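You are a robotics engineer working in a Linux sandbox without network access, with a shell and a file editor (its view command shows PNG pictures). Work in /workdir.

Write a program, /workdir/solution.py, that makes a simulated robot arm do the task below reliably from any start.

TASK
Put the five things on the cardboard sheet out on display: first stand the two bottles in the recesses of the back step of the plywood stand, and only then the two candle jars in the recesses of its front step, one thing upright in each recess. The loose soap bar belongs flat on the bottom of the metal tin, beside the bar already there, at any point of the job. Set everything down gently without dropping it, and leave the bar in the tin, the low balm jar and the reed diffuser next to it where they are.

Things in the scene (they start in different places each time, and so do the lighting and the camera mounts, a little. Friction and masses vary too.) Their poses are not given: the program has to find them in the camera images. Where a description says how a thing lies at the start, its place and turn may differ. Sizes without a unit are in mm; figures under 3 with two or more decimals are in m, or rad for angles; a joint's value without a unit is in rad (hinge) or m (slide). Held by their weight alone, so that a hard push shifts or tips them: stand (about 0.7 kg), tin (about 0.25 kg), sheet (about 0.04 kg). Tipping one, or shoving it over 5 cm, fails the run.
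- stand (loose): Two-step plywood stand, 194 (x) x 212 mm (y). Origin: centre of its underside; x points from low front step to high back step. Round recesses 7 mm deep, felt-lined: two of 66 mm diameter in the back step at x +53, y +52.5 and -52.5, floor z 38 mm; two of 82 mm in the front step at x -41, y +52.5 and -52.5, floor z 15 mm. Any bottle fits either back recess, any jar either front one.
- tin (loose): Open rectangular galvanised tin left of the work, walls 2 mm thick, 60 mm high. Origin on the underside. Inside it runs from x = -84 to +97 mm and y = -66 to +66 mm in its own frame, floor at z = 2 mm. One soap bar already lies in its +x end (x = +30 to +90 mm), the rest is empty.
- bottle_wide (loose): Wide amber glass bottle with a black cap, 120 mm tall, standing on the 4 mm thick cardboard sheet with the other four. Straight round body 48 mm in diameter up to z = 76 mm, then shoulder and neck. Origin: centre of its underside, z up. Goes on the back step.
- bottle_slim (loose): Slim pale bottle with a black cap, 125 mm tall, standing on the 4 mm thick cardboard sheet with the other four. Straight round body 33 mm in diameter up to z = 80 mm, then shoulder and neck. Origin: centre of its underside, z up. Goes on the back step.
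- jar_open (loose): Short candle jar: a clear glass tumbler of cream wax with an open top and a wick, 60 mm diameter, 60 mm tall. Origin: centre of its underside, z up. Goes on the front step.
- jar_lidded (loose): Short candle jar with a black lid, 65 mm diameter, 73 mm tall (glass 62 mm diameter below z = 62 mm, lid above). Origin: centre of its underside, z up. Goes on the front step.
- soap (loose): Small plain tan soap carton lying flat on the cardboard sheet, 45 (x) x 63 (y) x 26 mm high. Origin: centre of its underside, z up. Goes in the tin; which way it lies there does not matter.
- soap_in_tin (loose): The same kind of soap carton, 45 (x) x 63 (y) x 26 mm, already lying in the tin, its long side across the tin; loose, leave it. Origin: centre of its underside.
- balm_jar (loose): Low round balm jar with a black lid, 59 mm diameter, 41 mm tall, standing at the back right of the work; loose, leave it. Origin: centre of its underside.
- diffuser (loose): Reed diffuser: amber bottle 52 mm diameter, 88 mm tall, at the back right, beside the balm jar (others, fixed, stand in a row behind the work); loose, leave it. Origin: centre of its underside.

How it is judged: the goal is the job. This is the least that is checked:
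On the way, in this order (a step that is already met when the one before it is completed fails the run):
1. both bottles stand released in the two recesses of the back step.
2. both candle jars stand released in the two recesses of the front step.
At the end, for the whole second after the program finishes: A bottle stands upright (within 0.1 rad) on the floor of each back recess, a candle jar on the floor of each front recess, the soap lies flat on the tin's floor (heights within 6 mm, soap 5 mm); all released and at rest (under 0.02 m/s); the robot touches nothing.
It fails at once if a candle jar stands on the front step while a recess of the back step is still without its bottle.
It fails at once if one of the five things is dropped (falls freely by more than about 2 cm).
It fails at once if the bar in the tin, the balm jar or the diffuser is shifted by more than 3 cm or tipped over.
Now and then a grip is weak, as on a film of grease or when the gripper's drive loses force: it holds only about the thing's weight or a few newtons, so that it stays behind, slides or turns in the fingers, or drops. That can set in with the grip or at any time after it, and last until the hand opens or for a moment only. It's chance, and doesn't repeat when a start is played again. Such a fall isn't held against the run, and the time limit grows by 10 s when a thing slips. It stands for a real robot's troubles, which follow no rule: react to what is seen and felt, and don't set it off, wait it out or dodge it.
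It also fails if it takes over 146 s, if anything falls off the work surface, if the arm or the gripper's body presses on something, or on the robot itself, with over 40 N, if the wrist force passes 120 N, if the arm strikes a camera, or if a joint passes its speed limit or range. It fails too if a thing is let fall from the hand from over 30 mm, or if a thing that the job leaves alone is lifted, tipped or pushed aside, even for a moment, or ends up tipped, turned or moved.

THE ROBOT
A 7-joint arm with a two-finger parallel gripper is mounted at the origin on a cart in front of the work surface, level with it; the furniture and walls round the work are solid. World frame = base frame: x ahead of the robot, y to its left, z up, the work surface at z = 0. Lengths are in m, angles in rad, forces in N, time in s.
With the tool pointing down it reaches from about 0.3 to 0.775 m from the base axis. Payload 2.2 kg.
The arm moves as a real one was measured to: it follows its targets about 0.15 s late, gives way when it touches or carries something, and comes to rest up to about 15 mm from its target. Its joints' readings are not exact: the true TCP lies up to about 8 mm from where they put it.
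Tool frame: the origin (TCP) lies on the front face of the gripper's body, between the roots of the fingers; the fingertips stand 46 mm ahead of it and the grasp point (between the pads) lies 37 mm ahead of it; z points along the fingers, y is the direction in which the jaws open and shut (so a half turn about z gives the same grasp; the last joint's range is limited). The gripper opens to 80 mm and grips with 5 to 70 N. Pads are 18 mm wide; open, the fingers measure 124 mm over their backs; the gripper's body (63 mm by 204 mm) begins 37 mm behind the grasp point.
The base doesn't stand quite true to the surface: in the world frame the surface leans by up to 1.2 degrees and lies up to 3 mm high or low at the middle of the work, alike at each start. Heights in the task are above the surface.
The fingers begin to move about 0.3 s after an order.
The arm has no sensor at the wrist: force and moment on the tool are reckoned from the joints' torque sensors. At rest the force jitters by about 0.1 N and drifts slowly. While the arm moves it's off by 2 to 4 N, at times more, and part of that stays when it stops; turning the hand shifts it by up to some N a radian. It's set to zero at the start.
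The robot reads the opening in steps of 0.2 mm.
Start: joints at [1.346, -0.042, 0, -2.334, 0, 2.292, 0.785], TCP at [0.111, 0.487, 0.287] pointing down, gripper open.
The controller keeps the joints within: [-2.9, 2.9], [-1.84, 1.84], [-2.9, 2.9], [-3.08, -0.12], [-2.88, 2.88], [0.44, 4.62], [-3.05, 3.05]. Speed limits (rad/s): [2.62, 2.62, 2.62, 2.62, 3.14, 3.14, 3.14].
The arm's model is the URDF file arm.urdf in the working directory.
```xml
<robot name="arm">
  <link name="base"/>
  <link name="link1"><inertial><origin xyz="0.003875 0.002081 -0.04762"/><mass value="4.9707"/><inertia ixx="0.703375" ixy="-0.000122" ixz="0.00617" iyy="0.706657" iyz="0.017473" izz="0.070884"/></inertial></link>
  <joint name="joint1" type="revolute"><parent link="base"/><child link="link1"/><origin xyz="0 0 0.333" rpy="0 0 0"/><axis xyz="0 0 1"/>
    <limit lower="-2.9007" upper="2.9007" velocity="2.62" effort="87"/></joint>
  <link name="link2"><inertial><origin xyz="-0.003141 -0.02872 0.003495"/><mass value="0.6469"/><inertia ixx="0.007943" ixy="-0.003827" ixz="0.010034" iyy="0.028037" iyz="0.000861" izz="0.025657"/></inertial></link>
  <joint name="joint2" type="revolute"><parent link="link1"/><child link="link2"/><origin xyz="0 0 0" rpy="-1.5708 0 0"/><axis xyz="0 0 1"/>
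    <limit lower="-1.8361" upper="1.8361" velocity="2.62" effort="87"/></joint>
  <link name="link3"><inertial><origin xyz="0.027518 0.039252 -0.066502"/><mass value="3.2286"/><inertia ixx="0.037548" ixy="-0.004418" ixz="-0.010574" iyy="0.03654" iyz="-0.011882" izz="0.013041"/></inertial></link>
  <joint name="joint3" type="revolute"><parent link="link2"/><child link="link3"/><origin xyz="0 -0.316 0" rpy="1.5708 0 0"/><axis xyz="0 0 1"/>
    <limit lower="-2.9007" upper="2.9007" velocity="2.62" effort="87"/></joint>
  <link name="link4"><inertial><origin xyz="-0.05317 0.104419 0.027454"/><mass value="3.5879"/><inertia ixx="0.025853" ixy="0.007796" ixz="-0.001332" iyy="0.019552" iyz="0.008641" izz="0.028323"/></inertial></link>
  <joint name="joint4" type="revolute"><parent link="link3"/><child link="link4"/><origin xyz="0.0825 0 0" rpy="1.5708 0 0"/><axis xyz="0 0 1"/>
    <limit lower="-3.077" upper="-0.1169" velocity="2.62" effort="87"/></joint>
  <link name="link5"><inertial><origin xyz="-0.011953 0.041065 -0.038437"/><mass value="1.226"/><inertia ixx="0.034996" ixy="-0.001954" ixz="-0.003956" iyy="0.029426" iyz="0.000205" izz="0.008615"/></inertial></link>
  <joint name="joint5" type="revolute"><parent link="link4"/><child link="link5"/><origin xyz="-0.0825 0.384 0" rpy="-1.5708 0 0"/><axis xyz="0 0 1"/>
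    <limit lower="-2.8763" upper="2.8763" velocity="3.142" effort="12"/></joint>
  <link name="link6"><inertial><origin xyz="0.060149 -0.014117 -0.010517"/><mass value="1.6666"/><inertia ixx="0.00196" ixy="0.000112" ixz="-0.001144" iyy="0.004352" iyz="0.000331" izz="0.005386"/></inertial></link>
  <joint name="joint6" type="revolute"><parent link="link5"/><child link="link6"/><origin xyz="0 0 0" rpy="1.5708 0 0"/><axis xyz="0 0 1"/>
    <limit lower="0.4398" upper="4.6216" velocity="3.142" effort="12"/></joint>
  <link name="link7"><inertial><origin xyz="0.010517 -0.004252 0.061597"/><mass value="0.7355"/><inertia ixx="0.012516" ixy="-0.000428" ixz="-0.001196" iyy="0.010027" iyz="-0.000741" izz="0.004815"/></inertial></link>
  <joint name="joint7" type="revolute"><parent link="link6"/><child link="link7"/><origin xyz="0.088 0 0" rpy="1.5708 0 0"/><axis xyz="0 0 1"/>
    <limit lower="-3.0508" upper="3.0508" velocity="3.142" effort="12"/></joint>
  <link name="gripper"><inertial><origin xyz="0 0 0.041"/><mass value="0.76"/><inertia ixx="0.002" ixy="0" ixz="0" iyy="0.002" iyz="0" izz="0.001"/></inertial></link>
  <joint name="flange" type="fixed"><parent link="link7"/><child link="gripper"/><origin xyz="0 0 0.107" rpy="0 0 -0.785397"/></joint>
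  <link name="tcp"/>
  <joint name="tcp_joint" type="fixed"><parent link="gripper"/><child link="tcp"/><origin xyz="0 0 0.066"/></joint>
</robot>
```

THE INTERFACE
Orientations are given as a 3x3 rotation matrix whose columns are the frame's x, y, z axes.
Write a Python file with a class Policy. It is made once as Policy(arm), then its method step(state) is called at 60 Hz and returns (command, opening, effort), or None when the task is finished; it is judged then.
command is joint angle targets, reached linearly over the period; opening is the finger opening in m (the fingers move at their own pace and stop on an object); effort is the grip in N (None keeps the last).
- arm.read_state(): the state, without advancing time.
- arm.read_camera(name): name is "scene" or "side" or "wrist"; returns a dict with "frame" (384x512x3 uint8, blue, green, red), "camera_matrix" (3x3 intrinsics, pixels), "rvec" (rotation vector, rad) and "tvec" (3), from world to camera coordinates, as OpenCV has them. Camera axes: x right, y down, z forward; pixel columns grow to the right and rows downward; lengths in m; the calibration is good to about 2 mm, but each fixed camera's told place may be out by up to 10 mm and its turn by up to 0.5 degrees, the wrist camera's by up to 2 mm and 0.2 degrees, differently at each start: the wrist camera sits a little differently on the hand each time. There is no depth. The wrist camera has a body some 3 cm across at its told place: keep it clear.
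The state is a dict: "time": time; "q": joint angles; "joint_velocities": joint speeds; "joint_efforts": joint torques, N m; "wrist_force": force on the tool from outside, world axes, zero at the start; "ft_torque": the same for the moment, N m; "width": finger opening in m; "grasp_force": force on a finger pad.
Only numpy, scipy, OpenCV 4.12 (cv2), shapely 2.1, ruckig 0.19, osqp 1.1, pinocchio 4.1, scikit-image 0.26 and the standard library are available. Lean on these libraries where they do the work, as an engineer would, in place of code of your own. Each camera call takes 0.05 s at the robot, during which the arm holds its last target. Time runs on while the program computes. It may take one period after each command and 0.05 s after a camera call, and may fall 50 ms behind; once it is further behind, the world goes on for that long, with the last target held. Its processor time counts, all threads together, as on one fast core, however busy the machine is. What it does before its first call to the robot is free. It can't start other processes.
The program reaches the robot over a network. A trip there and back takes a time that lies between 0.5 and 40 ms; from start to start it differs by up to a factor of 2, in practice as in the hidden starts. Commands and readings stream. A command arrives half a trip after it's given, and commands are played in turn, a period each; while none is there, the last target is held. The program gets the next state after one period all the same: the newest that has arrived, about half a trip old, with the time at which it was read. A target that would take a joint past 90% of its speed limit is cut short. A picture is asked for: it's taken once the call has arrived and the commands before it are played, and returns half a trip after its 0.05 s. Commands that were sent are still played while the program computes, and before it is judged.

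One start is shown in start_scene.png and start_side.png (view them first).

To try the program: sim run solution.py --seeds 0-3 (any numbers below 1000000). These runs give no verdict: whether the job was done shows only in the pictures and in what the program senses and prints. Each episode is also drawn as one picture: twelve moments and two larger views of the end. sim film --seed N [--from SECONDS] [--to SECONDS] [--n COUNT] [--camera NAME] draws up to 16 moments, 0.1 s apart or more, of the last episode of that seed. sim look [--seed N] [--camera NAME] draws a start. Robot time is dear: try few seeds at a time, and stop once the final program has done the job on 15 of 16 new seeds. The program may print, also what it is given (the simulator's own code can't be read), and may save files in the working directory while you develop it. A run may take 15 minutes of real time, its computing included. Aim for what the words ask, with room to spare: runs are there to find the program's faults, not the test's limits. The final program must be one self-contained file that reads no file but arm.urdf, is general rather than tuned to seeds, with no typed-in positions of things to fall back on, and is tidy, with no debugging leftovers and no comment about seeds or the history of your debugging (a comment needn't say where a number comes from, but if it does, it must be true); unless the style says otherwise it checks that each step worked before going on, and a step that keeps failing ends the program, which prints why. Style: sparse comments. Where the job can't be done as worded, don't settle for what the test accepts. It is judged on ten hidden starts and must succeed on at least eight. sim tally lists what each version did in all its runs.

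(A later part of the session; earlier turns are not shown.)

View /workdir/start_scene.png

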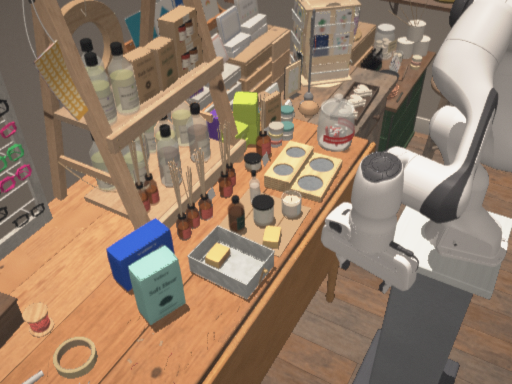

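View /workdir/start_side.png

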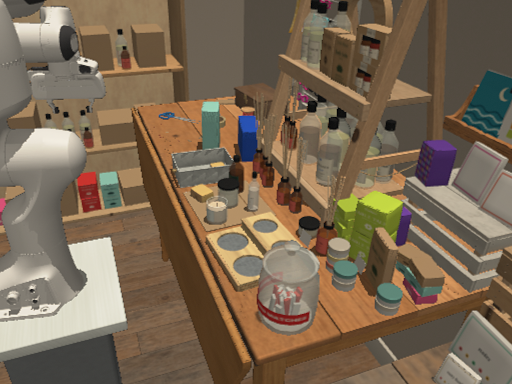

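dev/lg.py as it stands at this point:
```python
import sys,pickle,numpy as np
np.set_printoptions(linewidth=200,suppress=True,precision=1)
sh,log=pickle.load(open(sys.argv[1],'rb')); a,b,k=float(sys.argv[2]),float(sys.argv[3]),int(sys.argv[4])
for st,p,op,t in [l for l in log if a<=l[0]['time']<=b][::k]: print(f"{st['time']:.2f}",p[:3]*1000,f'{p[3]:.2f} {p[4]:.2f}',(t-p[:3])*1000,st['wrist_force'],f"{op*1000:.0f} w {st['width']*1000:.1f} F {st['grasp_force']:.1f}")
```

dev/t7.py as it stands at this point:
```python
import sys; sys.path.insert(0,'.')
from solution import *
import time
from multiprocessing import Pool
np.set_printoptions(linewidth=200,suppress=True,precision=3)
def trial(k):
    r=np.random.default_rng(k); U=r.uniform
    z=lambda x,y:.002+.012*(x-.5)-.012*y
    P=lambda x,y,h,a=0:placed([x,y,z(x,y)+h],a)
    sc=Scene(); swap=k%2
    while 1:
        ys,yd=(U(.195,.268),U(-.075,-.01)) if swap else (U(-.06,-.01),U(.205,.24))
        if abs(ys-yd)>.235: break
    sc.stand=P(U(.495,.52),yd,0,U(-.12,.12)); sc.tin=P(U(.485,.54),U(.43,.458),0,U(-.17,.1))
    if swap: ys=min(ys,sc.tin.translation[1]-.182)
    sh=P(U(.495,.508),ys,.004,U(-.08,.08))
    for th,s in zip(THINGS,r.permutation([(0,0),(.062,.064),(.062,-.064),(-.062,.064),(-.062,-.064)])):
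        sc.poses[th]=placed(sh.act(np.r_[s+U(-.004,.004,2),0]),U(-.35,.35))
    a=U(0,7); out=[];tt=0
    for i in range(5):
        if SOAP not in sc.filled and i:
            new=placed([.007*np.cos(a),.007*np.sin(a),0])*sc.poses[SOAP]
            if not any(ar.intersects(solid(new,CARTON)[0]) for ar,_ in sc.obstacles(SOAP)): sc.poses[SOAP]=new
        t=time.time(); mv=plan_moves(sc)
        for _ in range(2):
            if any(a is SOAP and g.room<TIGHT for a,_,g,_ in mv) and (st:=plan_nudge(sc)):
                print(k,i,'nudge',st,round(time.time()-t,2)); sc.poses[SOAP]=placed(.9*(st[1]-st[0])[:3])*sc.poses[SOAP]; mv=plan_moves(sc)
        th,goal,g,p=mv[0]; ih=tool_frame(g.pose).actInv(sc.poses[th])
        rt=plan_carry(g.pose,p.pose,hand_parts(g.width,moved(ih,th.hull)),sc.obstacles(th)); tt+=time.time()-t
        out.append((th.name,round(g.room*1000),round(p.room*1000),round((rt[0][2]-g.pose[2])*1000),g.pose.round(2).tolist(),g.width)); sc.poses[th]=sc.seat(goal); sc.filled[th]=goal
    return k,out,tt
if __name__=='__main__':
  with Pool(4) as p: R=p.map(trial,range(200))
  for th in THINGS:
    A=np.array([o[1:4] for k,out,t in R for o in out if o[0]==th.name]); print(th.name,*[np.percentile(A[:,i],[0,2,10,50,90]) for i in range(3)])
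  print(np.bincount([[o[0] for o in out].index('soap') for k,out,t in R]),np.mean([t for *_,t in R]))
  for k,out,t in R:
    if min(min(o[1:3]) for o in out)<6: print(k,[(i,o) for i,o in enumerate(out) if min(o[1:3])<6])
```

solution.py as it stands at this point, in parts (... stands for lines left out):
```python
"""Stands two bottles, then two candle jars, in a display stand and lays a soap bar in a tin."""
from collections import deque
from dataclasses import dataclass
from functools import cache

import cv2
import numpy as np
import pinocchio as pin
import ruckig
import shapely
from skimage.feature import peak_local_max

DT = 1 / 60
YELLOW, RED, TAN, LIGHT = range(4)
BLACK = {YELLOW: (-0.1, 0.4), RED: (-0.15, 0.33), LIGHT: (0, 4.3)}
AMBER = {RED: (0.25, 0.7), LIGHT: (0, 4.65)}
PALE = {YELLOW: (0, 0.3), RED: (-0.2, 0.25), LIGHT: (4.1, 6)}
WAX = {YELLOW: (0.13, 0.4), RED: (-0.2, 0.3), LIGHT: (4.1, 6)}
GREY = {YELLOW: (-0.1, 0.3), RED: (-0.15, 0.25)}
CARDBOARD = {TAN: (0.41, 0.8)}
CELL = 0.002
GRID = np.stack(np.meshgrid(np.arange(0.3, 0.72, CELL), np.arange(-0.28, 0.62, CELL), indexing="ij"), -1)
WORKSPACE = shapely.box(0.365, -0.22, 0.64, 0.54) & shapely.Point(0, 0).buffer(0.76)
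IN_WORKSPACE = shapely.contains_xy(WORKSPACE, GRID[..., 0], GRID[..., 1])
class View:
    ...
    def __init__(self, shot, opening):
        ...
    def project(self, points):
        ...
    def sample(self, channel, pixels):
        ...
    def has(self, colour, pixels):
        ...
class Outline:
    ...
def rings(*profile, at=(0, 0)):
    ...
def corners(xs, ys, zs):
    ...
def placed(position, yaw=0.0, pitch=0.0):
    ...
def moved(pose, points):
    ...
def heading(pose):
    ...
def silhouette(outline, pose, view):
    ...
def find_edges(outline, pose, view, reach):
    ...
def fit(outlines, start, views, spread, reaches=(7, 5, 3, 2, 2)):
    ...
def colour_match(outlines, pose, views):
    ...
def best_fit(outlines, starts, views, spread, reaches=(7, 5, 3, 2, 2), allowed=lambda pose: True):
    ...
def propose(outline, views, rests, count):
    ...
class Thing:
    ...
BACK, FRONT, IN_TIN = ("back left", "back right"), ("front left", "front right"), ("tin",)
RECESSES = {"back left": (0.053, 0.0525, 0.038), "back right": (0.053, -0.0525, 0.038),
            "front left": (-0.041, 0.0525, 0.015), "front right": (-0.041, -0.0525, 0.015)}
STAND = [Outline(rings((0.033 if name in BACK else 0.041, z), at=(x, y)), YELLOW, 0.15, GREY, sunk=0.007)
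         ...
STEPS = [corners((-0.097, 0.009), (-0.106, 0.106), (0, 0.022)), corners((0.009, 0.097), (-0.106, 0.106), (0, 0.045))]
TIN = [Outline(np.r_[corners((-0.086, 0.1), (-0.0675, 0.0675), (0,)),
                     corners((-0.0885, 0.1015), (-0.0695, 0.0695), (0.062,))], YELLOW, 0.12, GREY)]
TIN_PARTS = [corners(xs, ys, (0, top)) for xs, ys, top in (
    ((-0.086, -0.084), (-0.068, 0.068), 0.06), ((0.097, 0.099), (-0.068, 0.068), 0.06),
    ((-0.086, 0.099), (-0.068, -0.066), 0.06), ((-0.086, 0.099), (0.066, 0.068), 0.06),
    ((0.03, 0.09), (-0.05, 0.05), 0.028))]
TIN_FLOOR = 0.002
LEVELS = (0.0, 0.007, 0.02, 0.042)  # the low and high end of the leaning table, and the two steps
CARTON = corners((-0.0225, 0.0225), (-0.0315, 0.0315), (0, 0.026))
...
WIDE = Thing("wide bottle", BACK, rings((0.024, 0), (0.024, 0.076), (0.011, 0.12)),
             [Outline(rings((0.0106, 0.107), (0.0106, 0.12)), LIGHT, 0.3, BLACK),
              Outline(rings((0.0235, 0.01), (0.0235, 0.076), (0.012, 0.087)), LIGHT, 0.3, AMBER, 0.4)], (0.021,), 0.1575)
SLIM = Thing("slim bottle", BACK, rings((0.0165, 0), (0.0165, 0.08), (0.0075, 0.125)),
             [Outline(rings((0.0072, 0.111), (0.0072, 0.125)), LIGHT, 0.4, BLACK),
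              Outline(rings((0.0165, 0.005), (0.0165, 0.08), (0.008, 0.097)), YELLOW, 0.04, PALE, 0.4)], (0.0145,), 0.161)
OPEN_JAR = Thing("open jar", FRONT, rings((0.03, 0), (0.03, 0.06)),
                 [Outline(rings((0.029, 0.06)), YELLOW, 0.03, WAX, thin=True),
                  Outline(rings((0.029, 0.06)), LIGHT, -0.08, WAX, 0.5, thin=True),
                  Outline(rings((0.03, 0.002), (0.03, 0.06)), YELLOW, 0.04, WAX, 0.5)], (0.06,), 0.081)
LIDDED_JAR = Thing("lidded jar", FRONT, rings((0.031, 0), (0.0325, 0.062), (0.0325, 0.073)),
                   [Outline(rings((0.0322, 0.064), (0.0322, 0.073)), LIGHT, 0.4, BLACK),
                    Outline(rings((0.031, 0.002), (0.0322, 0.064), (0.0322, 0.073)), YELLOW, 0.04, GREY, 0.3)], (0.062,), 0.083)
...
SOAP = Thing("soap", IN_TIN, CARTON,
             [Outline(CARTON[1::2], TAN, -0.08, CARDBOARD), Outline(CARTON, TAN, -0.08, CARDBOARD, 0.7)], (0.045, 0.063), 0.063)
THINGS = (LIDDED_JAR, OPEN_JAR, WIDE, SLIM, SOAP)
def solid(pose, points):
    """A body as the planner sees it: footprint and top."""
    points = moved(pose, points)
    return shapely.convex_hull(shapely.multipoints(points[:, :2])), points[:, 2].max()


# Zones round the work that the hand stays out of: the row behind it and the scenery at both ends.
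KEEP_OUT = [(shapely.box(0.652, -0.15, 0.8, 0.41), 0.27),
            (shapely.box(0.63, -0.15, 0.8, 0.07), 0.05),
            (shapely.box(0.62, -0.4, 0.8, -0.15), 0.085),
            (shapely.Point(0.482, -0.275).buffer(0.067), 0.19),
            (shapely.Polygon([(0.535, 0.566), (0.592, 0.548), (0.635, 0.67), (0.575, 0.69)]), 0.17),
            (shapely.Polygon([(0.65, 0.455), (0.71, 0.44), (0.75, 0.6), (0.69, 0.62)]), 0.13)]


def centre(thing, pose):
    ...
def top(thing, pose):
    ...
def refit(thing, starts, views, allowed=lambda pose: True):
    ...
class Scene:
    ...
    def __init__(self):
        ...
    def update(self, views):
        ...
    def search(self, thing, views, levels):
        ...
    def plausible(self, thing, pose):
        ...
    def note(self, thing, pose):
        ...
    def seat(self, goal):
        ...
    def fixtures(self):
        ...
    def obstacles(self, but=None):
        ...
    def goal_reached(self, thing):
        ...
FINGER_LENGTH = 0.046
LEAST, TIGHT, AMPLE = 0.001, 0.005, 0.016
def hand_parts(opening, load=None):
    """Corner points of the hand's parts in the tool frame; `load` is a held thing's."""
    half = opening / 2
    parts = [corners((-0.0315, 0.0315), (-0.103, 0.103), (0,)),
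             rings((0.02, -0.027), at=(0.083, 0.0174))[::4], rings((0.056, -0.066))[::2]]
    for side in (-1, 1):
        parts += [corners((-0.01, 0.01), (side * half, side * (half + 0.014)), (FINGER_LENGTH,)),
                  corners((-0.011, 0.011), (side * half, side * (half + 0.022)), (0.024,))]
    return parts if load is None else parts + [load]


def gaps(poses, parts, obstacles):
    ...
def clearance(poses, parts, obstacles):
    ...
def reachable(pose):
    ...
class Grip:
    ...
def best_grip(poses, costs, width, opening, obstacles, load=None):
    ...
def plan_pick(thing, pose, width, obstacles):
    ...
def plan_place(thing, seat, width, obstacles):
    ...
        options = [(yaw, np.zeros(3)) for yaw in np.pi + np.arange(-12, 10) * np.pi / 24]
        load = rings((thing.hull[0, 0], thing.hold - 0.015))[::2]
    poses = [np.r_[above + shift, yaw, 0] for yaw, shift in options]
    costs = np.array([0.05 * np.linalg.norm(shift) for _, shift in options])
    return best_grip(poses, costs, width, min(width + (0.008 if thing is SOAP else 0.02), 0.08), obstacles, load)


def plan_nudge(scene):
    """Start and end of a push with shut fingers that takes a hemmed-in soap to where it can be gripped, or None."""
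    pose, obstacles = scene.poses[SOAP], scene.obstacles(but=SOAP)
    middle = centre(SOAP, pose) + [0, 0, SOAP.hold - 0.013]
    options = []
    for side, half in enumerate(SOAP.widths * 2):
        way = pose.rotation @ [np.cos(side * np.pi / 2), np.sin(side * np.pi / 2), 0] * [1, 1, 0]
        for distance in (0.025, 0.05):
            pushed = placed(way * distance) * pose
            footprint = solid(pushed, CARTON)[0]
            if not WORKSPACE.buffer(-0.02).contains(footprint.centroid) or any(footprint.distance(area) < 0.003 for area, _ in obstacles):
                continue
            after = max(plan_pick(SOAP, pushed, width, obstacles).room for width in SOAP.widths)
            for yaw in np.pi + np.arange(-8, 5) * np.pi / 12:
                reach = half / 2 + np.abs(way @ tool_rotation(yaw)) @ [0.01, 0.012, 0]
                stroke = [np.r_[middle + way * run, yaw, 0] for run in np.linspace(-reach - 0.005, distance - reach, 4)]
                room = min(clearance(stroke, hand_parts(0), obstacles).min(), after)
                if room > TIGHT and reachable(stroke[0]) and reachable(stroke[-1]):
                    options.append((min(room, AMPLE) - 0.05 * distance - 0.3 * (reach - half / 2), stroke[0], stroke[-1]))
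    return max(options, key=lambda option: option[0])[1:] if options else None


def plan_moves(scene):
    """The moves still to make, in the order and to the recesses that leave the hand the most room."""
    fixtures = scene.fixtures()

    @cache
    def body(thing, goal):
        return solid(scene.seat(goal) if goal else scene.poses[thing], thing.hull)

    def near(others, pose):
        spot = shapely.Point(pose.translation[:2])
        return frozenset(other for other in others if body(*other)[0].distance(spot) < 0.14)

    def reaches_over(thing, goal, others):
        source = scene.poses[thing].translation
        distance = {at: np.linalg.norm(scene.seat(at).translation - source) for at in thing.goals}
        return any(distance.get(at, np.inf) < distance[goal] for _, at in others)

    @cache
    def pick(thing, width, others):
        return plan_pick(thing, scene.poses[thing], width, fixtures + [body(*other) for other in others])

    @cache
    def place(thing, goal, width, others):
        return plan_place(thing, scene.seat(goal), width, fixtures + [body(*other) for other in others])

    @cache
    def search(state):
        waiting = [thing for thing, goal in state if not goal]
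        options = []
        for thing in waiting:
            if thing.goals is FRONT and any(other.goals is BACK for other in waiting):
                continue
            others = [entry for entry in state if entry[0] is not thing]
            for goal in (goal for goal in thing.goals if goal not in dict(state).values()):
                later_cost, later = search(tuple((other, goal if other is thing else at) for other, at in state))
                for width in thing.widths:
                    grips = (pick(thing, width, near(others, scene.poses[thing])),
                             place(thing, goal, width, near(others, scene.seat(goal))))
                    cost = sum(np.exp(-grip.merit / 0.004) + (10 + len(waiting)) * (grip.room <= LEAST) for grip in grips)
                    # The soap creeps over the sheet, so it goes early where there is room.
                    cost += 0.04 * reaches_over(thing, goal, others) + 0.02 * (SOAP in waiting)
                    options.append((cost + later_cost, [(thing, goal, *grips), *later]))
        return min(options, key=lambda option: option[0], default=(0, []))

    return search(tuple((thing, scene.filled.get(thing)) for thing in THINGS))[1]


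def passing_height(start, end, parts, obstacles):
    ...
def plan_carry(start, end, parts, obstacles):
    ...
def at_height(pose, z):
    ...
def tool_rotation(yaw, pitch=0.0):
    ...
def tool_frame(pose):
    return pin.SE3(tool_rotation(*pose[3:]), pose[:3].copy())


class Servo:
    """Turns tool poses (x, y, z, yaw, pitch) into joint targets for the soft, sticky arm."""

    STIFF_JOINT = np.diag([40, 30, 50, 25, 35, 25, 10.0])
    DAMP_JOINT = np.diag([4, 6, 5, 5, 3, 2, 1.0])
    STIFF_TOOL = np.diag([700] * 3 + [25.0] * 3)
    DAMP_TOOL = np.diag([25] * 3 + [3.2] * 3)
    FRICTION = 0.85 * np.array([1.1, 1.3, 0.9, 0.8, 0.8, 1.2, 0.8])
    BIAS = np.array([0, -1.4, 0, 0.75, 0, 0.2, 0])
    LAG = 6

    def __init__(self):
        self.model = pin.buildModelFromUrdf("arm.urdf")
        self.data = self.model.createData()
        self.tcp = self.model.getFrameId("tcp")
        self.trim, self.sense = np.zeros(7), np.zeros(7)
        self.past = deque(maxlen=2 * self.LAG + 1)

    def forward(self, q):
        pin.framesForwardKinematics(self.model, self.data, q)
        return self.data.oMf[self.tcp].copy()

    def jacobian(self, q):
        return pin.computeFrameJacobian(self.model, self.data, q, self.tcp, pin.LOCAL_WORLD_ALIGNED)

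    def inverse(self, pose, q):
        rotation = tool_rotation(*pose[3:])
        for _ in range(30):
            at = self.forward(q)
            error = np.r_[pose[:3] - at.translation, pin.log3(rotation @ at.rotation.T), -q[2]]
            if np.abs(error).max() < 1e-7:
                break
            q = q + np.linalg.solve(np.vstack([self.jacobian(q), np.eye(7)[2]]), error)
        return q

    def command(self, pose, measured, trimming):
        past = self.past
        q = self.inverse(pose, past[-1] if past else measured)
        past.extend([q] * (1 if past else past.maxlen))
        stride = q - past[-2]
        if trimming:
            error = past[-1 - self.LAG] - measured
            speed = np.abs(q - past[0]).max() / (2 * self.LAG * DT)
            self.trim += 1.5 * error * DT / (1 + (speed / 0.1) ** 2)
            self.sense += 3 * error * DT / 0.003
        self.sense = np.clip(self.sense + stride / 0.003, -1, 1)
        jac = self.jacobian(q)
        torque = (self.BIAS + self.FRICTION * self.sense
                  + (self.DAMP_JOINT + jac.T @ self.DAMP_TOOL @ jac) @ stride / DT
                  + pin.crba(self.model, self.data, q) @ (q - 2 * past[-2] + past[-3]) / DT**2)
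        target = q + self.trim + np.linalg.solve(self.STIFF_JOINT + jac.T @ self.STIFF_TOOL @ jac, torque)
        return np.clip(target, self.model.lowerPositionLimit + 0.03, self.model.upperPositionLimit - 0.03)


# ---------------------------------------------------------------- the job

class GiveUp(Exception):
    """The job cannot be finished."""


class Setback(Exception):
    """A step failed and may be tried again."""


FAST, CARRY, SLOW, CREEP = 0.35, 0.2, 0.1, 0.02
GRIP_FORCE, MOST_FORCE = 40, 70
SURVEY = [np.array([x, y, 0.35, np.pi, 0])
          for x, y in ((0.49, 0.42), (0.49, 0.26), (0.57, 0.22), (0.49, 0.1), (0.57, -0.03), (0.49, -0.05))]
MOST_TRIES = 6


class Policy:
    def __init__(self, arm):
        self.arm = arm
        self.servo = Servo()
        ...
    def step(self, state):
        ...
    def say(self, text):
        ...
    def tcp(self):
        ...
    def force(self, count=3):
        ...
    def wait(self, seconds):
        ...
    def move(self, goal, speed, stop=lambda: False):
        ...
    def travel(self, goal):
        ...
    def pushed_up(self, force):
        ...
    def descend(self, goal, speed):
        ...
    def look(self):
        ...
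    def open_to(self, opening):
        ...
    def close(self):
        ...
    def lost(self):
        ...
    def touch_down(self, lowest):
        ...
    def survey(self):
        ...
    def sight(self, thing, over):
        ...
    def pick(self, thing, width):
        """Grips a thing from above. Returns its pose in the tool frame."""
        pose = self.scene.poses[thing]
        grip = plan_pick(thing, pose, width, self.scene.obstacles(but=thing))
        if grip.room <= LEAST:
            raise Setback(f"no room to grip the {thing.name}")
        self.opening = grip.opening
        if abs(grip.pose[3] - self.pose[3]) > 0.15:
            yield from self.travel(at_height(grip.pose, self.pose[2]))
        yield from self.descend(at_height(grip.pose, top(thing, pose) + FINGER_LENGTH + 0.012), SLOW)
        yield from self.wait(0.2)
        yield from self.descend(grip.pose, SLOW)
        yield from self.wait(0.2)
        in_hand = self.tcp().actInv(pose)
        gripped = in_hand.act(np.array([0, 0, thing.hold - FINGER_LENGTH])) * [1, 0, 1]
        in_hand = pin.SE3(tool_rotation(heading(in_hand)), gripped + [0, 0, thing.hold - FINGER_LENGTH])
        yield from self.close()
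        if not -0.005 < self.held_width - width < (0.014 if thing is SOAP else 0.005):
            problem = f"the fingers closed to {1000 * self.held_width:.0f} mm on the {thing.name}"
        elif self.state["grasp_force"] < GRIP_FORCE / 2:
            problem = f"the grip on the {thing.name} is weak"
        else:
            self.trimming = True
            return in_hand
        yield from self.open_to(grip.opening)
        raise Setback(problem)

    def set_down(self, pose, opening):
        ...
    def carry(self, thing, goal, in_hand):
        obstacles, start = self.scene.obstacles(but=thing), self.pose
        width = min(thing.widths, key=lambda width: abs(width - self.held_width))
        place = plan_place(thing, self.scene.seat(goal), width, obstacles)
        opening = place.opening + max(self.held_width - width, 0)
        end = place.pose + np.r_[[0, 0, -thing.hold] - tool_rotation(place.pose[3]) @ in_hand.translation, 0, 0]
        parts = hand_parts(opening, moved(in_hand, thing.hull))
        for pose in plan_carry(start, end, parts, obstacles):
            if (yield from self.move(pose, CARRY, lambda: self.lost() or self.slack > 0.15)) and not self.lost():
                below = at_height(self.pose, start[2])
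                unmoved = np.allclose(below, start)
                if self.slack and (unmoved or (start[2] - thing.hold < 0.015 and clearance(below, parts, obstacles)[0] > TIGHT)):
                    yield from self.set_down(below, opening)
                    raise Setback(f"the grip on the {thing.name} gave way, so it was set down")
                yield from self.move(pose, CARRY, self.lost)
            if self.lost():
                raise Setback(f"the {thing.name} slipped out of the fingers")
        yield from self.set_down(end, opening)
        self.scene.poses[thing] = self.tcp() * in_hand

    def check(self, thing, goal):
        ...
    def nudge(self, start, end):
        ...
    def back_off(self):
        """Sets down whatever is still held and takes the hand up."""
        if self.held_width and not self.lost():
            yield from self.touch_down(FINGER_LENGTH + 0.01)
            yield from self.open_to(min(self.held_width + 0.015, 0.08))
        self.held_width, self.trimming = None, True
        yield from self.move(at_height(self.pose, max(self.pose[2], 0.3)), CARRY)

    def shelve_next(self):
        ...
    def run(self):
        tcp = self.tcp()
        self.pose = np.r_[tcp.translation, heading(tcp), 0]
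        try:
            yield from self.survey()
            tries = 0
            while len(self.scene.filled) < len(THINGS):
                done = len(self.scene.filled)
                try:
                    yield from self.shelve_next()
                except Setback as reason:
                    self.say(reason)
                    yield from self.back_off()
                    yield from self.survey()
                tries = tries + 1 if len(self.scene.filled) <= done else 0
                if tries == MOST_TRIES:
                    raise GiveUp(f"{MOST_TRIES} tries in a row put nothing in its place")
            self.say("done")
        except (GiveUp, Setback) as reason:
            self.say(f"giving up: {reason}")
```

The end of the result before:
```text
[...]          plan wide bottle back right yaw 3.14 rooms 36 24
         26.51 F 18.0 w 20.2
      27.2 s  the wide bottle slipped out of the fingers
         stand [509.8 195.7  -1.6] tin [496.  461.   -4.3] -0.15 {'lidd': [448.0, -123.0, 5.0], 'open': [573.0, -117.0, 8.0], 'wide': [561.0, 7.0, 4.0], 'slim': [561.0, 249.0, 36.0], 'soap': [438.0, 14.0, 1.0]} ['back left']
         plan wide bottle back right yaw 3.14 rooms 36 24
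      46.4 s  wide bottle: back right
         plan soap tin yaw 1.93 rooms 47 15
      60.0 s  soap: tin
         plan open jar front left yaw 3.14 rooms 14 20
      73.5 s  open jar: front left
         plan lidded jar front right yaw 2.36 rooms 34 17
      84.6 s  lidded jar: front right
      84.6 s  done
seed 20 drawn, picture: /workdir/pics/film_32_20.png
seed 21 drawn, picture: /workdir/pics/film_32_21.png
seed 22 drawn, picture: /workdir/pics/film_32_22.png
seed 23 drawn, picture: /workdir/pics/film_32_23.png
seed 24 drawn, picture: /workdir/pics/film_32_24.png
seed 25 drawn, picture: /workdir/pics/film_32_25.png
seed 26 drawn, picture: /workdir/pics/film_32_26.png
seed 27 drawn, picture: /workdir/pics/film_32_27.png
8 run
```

```bash
cd /workdir; cat > dev/t8.py <<'E'
import sys; sys.path.insert(0,'.'); sys.path.insert(0,'dev')
from solution import *
import pickle,glob
np.set_printoptions(linewidth=220,suppress=True,precision=0)
for f in sorted(glob.glob('data/r_16*')+glob.glob('data/r_17*')):
    sh,log=pickle.load(open(f,'rb')); V=[View(o,.08) for o in sh[:6]]; out=[]
    for x,y,r,h in ((.68,-.107,.026,.05),(.692,.1,.02,.04),(.68,.155,.0225,.045),(.68,.27,.0225,.045),(.688,.325,.02,.04),(.683,.37,.021,.04)):
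        o=[Outline(rings((r,.005),(r,h)),RED,-.1,{RED:(.45,2)})]
        p,s=best_fit(o,[placed([x+a,y+b,.004-.012*y]) for a in (-.007,.007) for b in (-.007,.007)],V,(.01,.01,.001,0,0,0)); out.append(p.translation[:2]*1000)
    o=[Outline(rings((.029,.033),(.029,.041)),LIGHT,.3,BLACK)]
    p,s=best_fit(o,[placed([.67+a,b,.004]) for a in (-.015,0,.015) for b in (-.015,0,.015,.03)],V,(.01,.01,.001,0,0,0),(10,7,5,3,2)); out.append(p.translation[:2]*1000)
    print(*out)
sh,log=pickle.load(open('data/r_17030_2544.pkl','rb'))
ims=[]
for i in (2,4,14):
  im=cv2.resize(((sh[i]['frame']/255)**.75*255).astype('u1'),None,fx=2,fy=2); v=View(sh[i],.08)
  for z in (.003,.06,.12): 
    u=v.project(np.array([[.652,y,z] for y in np.arange(-.2,.5,.005)]))
    for p in u: cv2.circle(im,tuple((p*2).round().astype(int).tolist()),1,(0,255,0),-1)
  ims.append(im)
ims.append(cv2.resize(sh[15]['frame'],None,fx=2,fy=2))
cv2.imwrite('/tmp/z.png',np.vstack([np.hstack(ims[:2]),np.hstack(ims[2:])]))
E
python3 dev/t8.py; python3 dev/lg.py data/r_17132_2568.pkl 26.3 27.3 3;  python3 dev/lg.py data/r_16924_2496.pkl 26.1 27.3 4
```

View /tmp/z.png

```text
[ 679. -108.] [686. 107.] [673. 152.] [672. 278.] [683. 321.] [680. 377.] [646.   6.]
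[ 673. -100.] [693. 105.] [673. 152.] [674. 278.] [686. 326.] [685. 377.] [669.  19.]
[ 676. -103.] [688.  96.] [673. 150.] [673. 277.] [684. 320.] [684. 375.] [663.   3.]
[ 670. -104.] [688.  97.] [673. 151.] [672. 278.] [684. 321.] [684. 376.] [665.  14.]
[669. -99.] [686. 107.] [671. 151.] [671. 278.] [683. 326.] [679. 377.] [669. -17.]
[ 684. -103.] [687. 107.] [673. 152.] [672. 278.] [685. 326.] [683. 376.] [669.   6.]
[ 681. -101.] [693. 105.] [675. 159.] [674. 279.] [686. 325.] [685. 377.] [669.   7.]
[ 680. -105.] [688.  97.] [674. 151.] [672. 278.] [683. 321.] [684. 376.] [669. -19.]
[ 684. -105.] [688. 107.] [673. 160.] [672. 279.] [684. 326.] [679. 377.] [664. -30.]
[ 685. -108.] [687. 105.] [671. 150.] [671. 276.] [682. 320.] [675. 376.] [670. -22.]
[ 682. -110.] [688.  96.] [673. 150.] [672. 276.] [684. 320.] [684. 374.] [674. -30.]
[687. -99.] [689.  96.] [674. 150.] [674. 277.] [685. 320.] [686. 375.] [659.  14.]
[ 669. -106.] [689. 106.] [674. 161.] [672. 280.] [684. 326.] [683. 377.] [662. -17.]
26.31 [558.6  10.9 162. ] 3.14 0.00 [-0.1 -0.2 -0.6] [-2.9  4.1 -0.8] 0 w 20.0 F 39.9
26.36 [558.6  10.9 162. ] 3.14 0.00 [-0.1 -0.2 -0.7] [-3.3  4.2  0.8] 0 w 19.9 F 39.7
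26.41 [558.6  10.9 162. ] 3.14 0.00 [-0.1 -0.2 -0.6] [-3.3  4.   0.6] 0 w 19.9 F 39.7
26.46 [558.6  10.9 162. ] 3.14 0.00 [-0.1 -0.2 -0.6] [-3.2  4.   0.5] 0 w 19.9 F 39.7
26.51 [558.6  10.9 162.2] 3.14 0.00 [-0.1 -0.3 -0.9] [-3.5  3.6  2.4] 0 w 20.2 F 18.0
26.56 [558.6  10.9 163.3] 3.14 0.00 [-0.1 -0.3 -2. ] [-3.7  3.9  2.2] 0 w 20.4 F 11.4
26.61 [558.6  10.9 165.8] 3.14 0.00 [-0.1 -0.3 -4.5] [-3.6  3.8  2.1] 0 w 20.4 F 10.8
26.66 [558.6  10.9 170.3] 3.14 0.00 [-0.  -0.3 -8.8] [-3.2  3.8 -0.4] 0 w 20.4 F 10.7
26.71 [558.6  10.9 176.6] 3.14 0.00 [  0.3  -0.2 -14. ] [-3.4  3.9 -1.8] 0 w 20.4 F 10.7
26.76 [558.6  10.9 183.9] 3.14 0.00 [  0.7  -0.3 -18. ] [-2.5  4.6 -1.9] 0 w 20.2 F 10.7
26.81 [558.6  10.9 191.7] 3.14 0.00 [  1.   -0.2 -20.2] [-2.9  4.3 -2.1] 0 w 19.4 F 10.6
26.86 [558.6  10.9 199.3] 3.14 0.00 [  1.1  -0.3 -20.3] [-3.5  4.9 -1.1] 0 w 10.1 F 0.0
26.91 [558.6  10.9 206.1] 3.14 0.00 [  1.1  -0.2 -18.5] [-2.3  5.1 -1. ] 0 w 3.6 F 0.0
26.96 [558.6  10.9 211.5] 3.14 0.00 [  1.1  -0.2 -15. ] [-2.7  5.3 -0.9] 0 w 1.3 F 0.0
27.01 [558.6  10.9 215. ] 3.14 0.00 [  1.2  -0.2 -10.3] [-2.4  5.5  0.4] 0 w 0.5 F 0.0
27.06 [558.6  10.9 216.7] 3.14 0.00 [ 1.3 -0.2 -5.1] [-2.9  4.8  0.8] 0 w 0.5 F 0.0
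27.11 [558.6  10.9 217.3] 3.14 0.00 [ 1.2 -0.2 -1. ] [-2.2  4.8  1.5] 0 w 0.5 F 0.0
27.16 [558.6  10.9 217.4] 3.14 0.00 [ 1.  -0.2  1.3] [-2.   5.   0.2] 0 w 0.5 F 0.0
27.21 [558.6  10.9 217.5] 3.14 0.00 [ 0.9 -0.2  1.9] [-2.6  5.4 -0.1] 0 w 0.5 F 0.0
27.26 [558.6  10.9 218.2] 3.14 0.00 [ 0.9 -0.2  1.2] [-3.1  5.3 -0.8] 0 w 0.5 F 0.0
26.10 [ 556.  -109.1  163.7] 3.40 0.00 [ 0.1 -0.1 -0.4] [2.5 0.7 1.7] 0 w 19.9 F 39.8
26.17 [ 556.  -109.1  163.7] 3.40 0.00 [ 0.1 -0.1 -0.5] [2.4 0.7 1.9] 0 w 19.9 F 39.8
26.28 [ 556.  -109.1  163.8] 3.40 0.00 [ 0.2 -0.2 -0.5] [2.3 0.5 2.6] 0 w 20.2 F 21.4
26.35 [ 556.  -109.1  165. ] 3.40 0.00 [ 0.2 -0.3 -1.7] [2.4 0.6 2.5] 0 w 20.2 F 19.8
26.42 [ 556.  -109.1  168.8] 3.40 0.00 [ 0.3 -0.3 -5.5] [2.5 0.4 1.7] 0 w 20.2 F 19.7
26.48 [ 556.  -109.1  175.7] 3.40 0.00 [  0.5  -0.4 -11.4] [ 2.7  0.5 -1.5] 0 w 20.2 F 19.7
26.55 [ 556.  -109.1  184.5] 3.40 0.00 [  0.9  -0.5 -16.2] [ 2.8  0.6 -3.2] 0 w 19.4 F 70.0
26.62 [ 556.  -109.1  193.7] 3.40 0.00 [  0.9  -0.5 -18.2] [ 2.3  0.7 -3.3] 0 w 19.4 F 70.0
26.68 [ 556.  -109.1  201.7] 3.40 0.00 [  0.5  -0.4 -17. ] [ 2.5  0.1 -1.5] 0 w 19.4 F 70.0
26.75 [ 556.  -109.1  207.2] 3.40 0.00 [  0.3  -0.3 -12.8] [ 1.9  0.  -2. ] 0 w 19.4 F 70.0
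26.82 [ 556.  -109.1  209.5] 3.40 0.00 [ 0.4 -0.4 -6.6] [ 2.5 -0.  -0.5] 0 w 19.4 F 70.0
26.88 [ 556.  -109.1  210. ] 3.40 0.00 [ 0.5 -0.4 -1.7] [ 2.2 -0.3 -0.7] 0 w 19.4 F 70.0
26.95 [ 556.  -109.1  210. ] 3.40 0.00 [ 0.5 -0.4  0.2] [ 2.3 -0.7 -2.4] 0 w 19.4 F 70.0
27.02 [ 556.  -109.1  210.8] 3.40 0.00 [ 0.4 -0.4 -0.5] [ 2.3 -0.7 -3.3] 0 w 19.4 F 70.0
27.08 [ 556.  -109.1  213.8] 3.40 0.00 [ 0.4 -0.4 -3.5] [ 2.1 -0.6 -3.1] 0 w 19.4 F 70.0
27.15 [ 556.  -109.1  220. ] 3.40 0.00 [ 0.5 -0.4 -8.9] [ 2.2 -0.2 -4.3] 0 w 19.4 F 70.0
27.22 [ 556.  -109.1  228.1] 3.40 0.00 [  0.7  -0.5 -13.8] [ 2.3 -0.7 -4.1] 0 w 19.4 F 70.0
27.28 [ 556.  -109.1  236.7] 3.40 0.00 [  0.9  -0.5 -16.1] [ 2.7 -0.6 -3.1] 0 w 19.4 F 70.0
```

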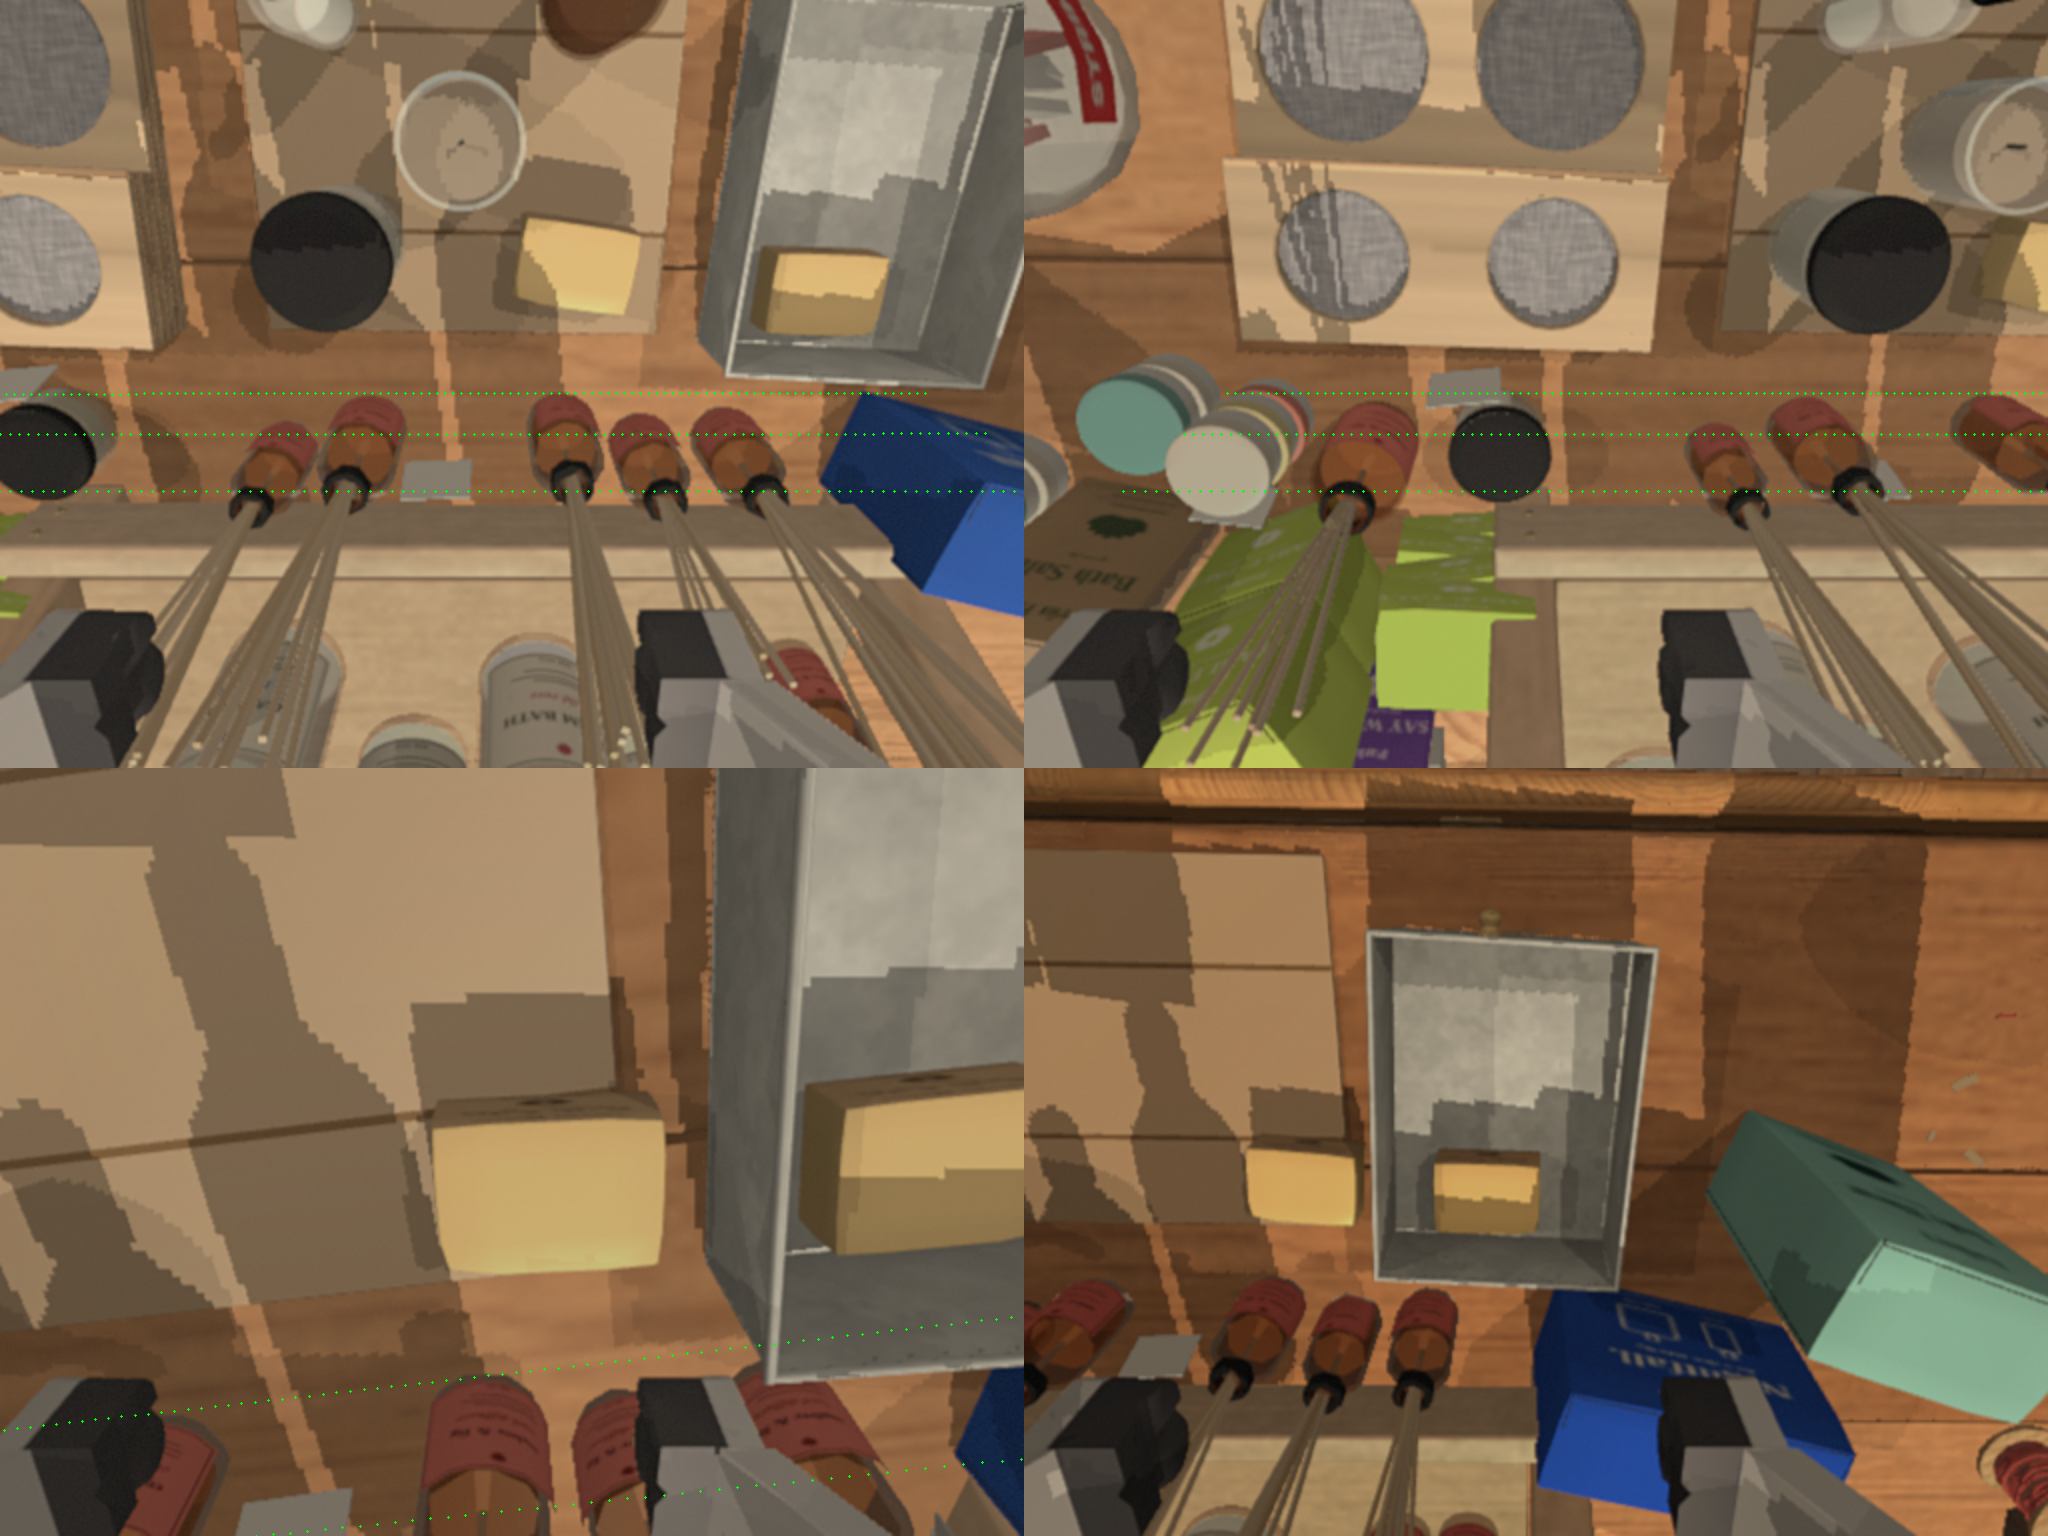

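```bash
cd /workdir; python3 - <<'E'
s=open('solution.py').read()
def rep(a,b):
    global s
    assert s.count(a)==1,(a,s.count(a)); s=s.replace(a,b)
def cut(a,b,new):
    global s
    i=s.index(a); j=s.index(b,i) if b else len(s); s=s[:i]+new+s[j:]
rep("            (shapely.box(0.63, -0.15, 0.8, 0.07), 0.05),\n","            (shapely.box(0.641, -0.15, 0.8, -0.065), 0.27),\n            (shapely.box(0.614, -0.07, 0.8, 0.06), 0.047),\n")
cut("    parts = [corners((-0.0315","    return parts if",'''    parts = [corners((-0.0315, 0.0315), (-0.103, 0.103), (0, -0.066)),
             rings((0.02, -0.027), at=(0.083, 0.0174))[::4], rings((0.053, -0.066), (0.053, -0.15))[::2]]
    for side in (-1, 1):
        parts += [corners((-0.01, 0.01), (side * half, side * (half + 0.014)), (0.024, FINGER_LENGTH)),
                  corners((-0.011, 0.011), (side * half, side * (half + 0.022)), (0, 0.024))]
''')
cut("def plan_nudge","def plan_moves",'''def plan_nudge(scene):
    """Start and end of a push with shut fingers that takes a hemmed-in soap to where it can be gripped, or None."""
    pose, obstacles = scene.poses[SOAP], scene.obstacles(but=SOAP)
    carton, middle = moved(pose, CARTON), centre(SOAP, pose)
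    options = []
    for angle, distance in product(np.pi + np.arange(-4, 4) * np.pi / 4, (0.03, 0.06)):
        for skew in (0, 0.2, -0.2):
            way = tool_rotation((heading(pose) + np.pi / 4) % (np.pi / 2) - np.pi / 4 + angle + skew)[:, 0]
            pushed = placed(way * distance) * pose
            footprint = solid(pushed, CARTON)[0]
            if WORKSPACE.buffer(-0.03).contains(footprint.centroid) and not any(footprint.intersects(a) for a, _ in obstacles):
                break
        else:
            continue
        after = max(plan_pick(SOAP, pushed, width, obstacles).room for width in SOAP.widths)
        if after < 2 * TIGHT:
            continue
        rear = shapely.LineString([middle[:2], (middle - way)[:2]]).intersection(solid(pose, CARTON)[0]).length
        for yaw, pitch in product(np.pi + np.arange(-6, 4) * np.pi / 12, (0, 0.15, 0.3)):
            tips = corners((-0.01, 0.01), (-0.014, 0.014), (FINGER_LENGTH,)) @ tool_rotation(yaw, pitch).T
            touching = np.r_[middle[:2], carton[:, 2].max() - 0.009 - tips[:, 2].min()]
            touching -= tips.mean(0) * [1, 1, 0] + way * (rear + np.ptp(tips @ way) / 2)
            stroke = [np.r_[touching + way * run, yaw, pitch] for run in np.linspace(-0.006, distance, 4)]
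            room = clearance(stroke, hand_parts(0), obstacles).min()
            if room > LEAST and reachable(stroke[0]) and reachable(stroke[-1]):
                merit = min(room, after, AMPLE) - 0.02 * distance - 0.3 * np.ptp(tips @ way) - 0.005 * pitch
                options.append((merit, stroke[0], stroke[-1]))
    return max(options, key=lambda option: option[0])[1:] if options else None


''')
rep("np.pi + np.arange(-4, 4) * np.pi / 4, (0.03, 0.06)","np.arange(4) * np.pi / 2, (0.03, 0.06)")
rep("from functools import cache\n","from functools import cache\nfrom itertools import product\n")
rep('''    """A step failed and may be tried again."""
''','''    """A step failed and may be tried again."""

    def __init__(self, reason, look_round=True):
        super().__init__(reason)
        self.look_round = look_round
''')
rep("        raise Setback(problem)","        raise Setback(problem, look_round=False)")
cut("        for pose in plan_carry(start, end, parts","        yield from self.set_down(end",'''        for pose in plan_carry(start, end, parts, obstacles):
            faltered = yield from self.move(pose, CARRY, lambda: self.lost() or self.slack > 0.1)
            below = at_height(self.pose, start[2])
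            unmoved = np.allclose(below, start)
            if faltered and not self.lost():
                if unmoved or (start[2] - thing.hold < 0.015 and clearance(below, parts, obstacles)[0] > TIGHT):
                    yield from self.set_down(below, opening)
                    self.scene.poses[thing] = tool_frame(below) * in_hand
                    raise Setback(f"the grip on the {thing.name} gave way, so it was set down", look_round=False)
                yield from self.move(pose, CARRY, self.lost)
            if self.lost():
                raise Setback(f"the {thing.name} slipped out of the fingers", look_round=not unmoved)
''')
rep('''        yield from self.move(at_height(self.pose, max(self.pose[2], 0.3)), CARRY)''','''        yield from self.move(at_height(self.pose, self.pose[2] + 0.06), CARRY)''')
cut("            tries = 0\n","        except (GiveUp",'''            setbacks = Counter()
            for _ in range(MOST_ROUNDS):
                done = len(self.scene.filled)
                if done == len(THINGS):
                    self.say("everything is in its place")
                    return
                try:
                    yield from self.shelve_next()
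                except Setback as setback:
                    self.say(setback)
                    yield from self.back_off()
                    setbacks[done] += 1
                    if setbacks[done] == MOST_TRIES:
                        raise
                    if setback.look_round:
                        yield from self.survey()
            raise GiveUp("things do not stay where they are seen")
''')
rep("MOST_TRIES = 6","MOST_TRIES, MOST_ROUNDS = 4, 25")
rep("import deque","import Counter, deque")
open('solution.py','w').write(s)
E
sed -i 's/a=U(0,7)/a=np.arctan2(*(sc.poses[SOAP].translation-sh.translation)[1::-1])+U(-.9,.9)/; s/U(.43,.458)/U(.417,.46)/; s/U(-.17,.1)/U(-.17,.15)/; s/if SOAP not in sc.filled and i:/if SOAP not in sc.filled and i and k%5:/;s/\.007\*np/.009*np/g' dev/t7.py; python3 dev/t7.py
```

```text
53 3 nudge (array([0.605, 0.339, 0.067, 3.142, 0.3  ]), array([0.543, 0.317, 0.067, 3.142, 0.3  ])) 0.3
135 4 nudge (array([0.594, 0.31 , 0.067, 3.142, 0.15 ]), array([0.558, 0.307, 0.067, 3.142, 0.15 ])) 0.45
141 3 nudge (array([0.596, 0.331, 0.067, 3.142, 0.15 ]), array([0.56 , 0.333, 0.067, 3.142, 0.15 ])) 0.41
179 4 nudge (array([0.606, 0.314, 0.067, 3.142, 0.15 ]), array([0.54 , 0.318, 0.067, 3.142, 0.15 ])) 0.34
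119 2 nudge (array([0.589, 0.319, 0.067, 3.142, 0.15 ]), array([0.553, 0.314, 0.067, 3.142, 0.15 ])) 0.49
lidded jar [ 8.  14.  17.9 33.  66. ] [13. 14. 16. 18. 19.] [31. 32. 32. 38. 85.]
open jar [ 0.    6.94 12.   24.   57.2 ] [10. 12. 14. 16. 20.] [31. 32. 32. 43. 98.]
wide bottle [ 14.    20.98  26.    38.   115.  ] [16. 19. 24. 24. 24.] [54. 55. 55. 62. 90.]
slim bottle [ 14.    17.98  25.    40.   126.  ] [12.   14.96 22.9  24.   24.  ] [54. 55. 55. 61. 90.]
soap [ 0.  0. 10. 22. 63.] [ 8.  8.  8. 15. 15.] [ 67.    67.98  70.    82.   110.  ]
[ 1 36 30 88 45] 2.2336689341068268
1 [(1, ('soap', 5, 8, 77, [0.57, 0.17, 0.07, 3.3, 0.0], 0.063))]
7 [(1, ('soap', 2, 8, 79, [0.57, 0.31, 0.07, 3.15, 0.0], 0.063))]
14 [(4, ('soap', 0, 8, 110, [0.57, 0.08, 0.07, 2.9, 0.0], 0.063))]
31 [(2, ('open jar', 4, 14, 94, [0.55, 0.3, 0.08, 3.93, 0.0], 0.06))]
46 [(3, ('soap', 5, 8, 98, [0.57, -0.13, 0.07, 3.27, 0.0], 0.063))]
57 [(4, ('open jar', 0, 16, 39, [0.57, 0.3, 0.08, 3.14, 0.0], 0.06))]
64 [(2, ('soap', 3, 9, 110, [0.59, 0.06, 0.07, 2.81, 0.0], 0.063))]
71 [(4, ('soap', 0, 8, 116, [0.58, 0.12, 0.07, 3.16, 0.0], 0.063))]
72 [(4, ('soap', 0, 8, 98, [0.58, -0.12, 0.07, 3.47, 0.0], 0.063))]
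107 [(2, ('open jar', 3, 15, 98, [0.58, 0.3, 0.08, 3.53, 0.0], 0.06))]
121 [(2, ('soap', 2, 8, 71, [0.57, 0.32, 0.07, 3.25, 0.0], 0.063))]
164 [(3, ('soap', 5, 8, 98, [0.57, -0.14, 0.07, 3.31, 0.0], 0.063))]
165 [(3, ('open jar', 4, 14, 98, [0.57, 0.3, 0.08, 3.67, 0.0], 0.06))]
186 [(3, ('soap', 5, 8, 98, [0.59, 0.05, 0.07, 3.16, 0.0], 0.063))]
191 [(4, ('soap', 0, 8, 221, [0.61, 0.33, 0.07, 3.39, 0.0], 0.063))]
192 [(4, ('soap', 0, 8, 152, [0.59, -0.12, 0.07, 3.48, 0.0], 0.063))]
197 [(2, ('soap', 2, 8, 71, [0.58, 0.33, 0.07, 2.79, 0.0], 0.063))]
```

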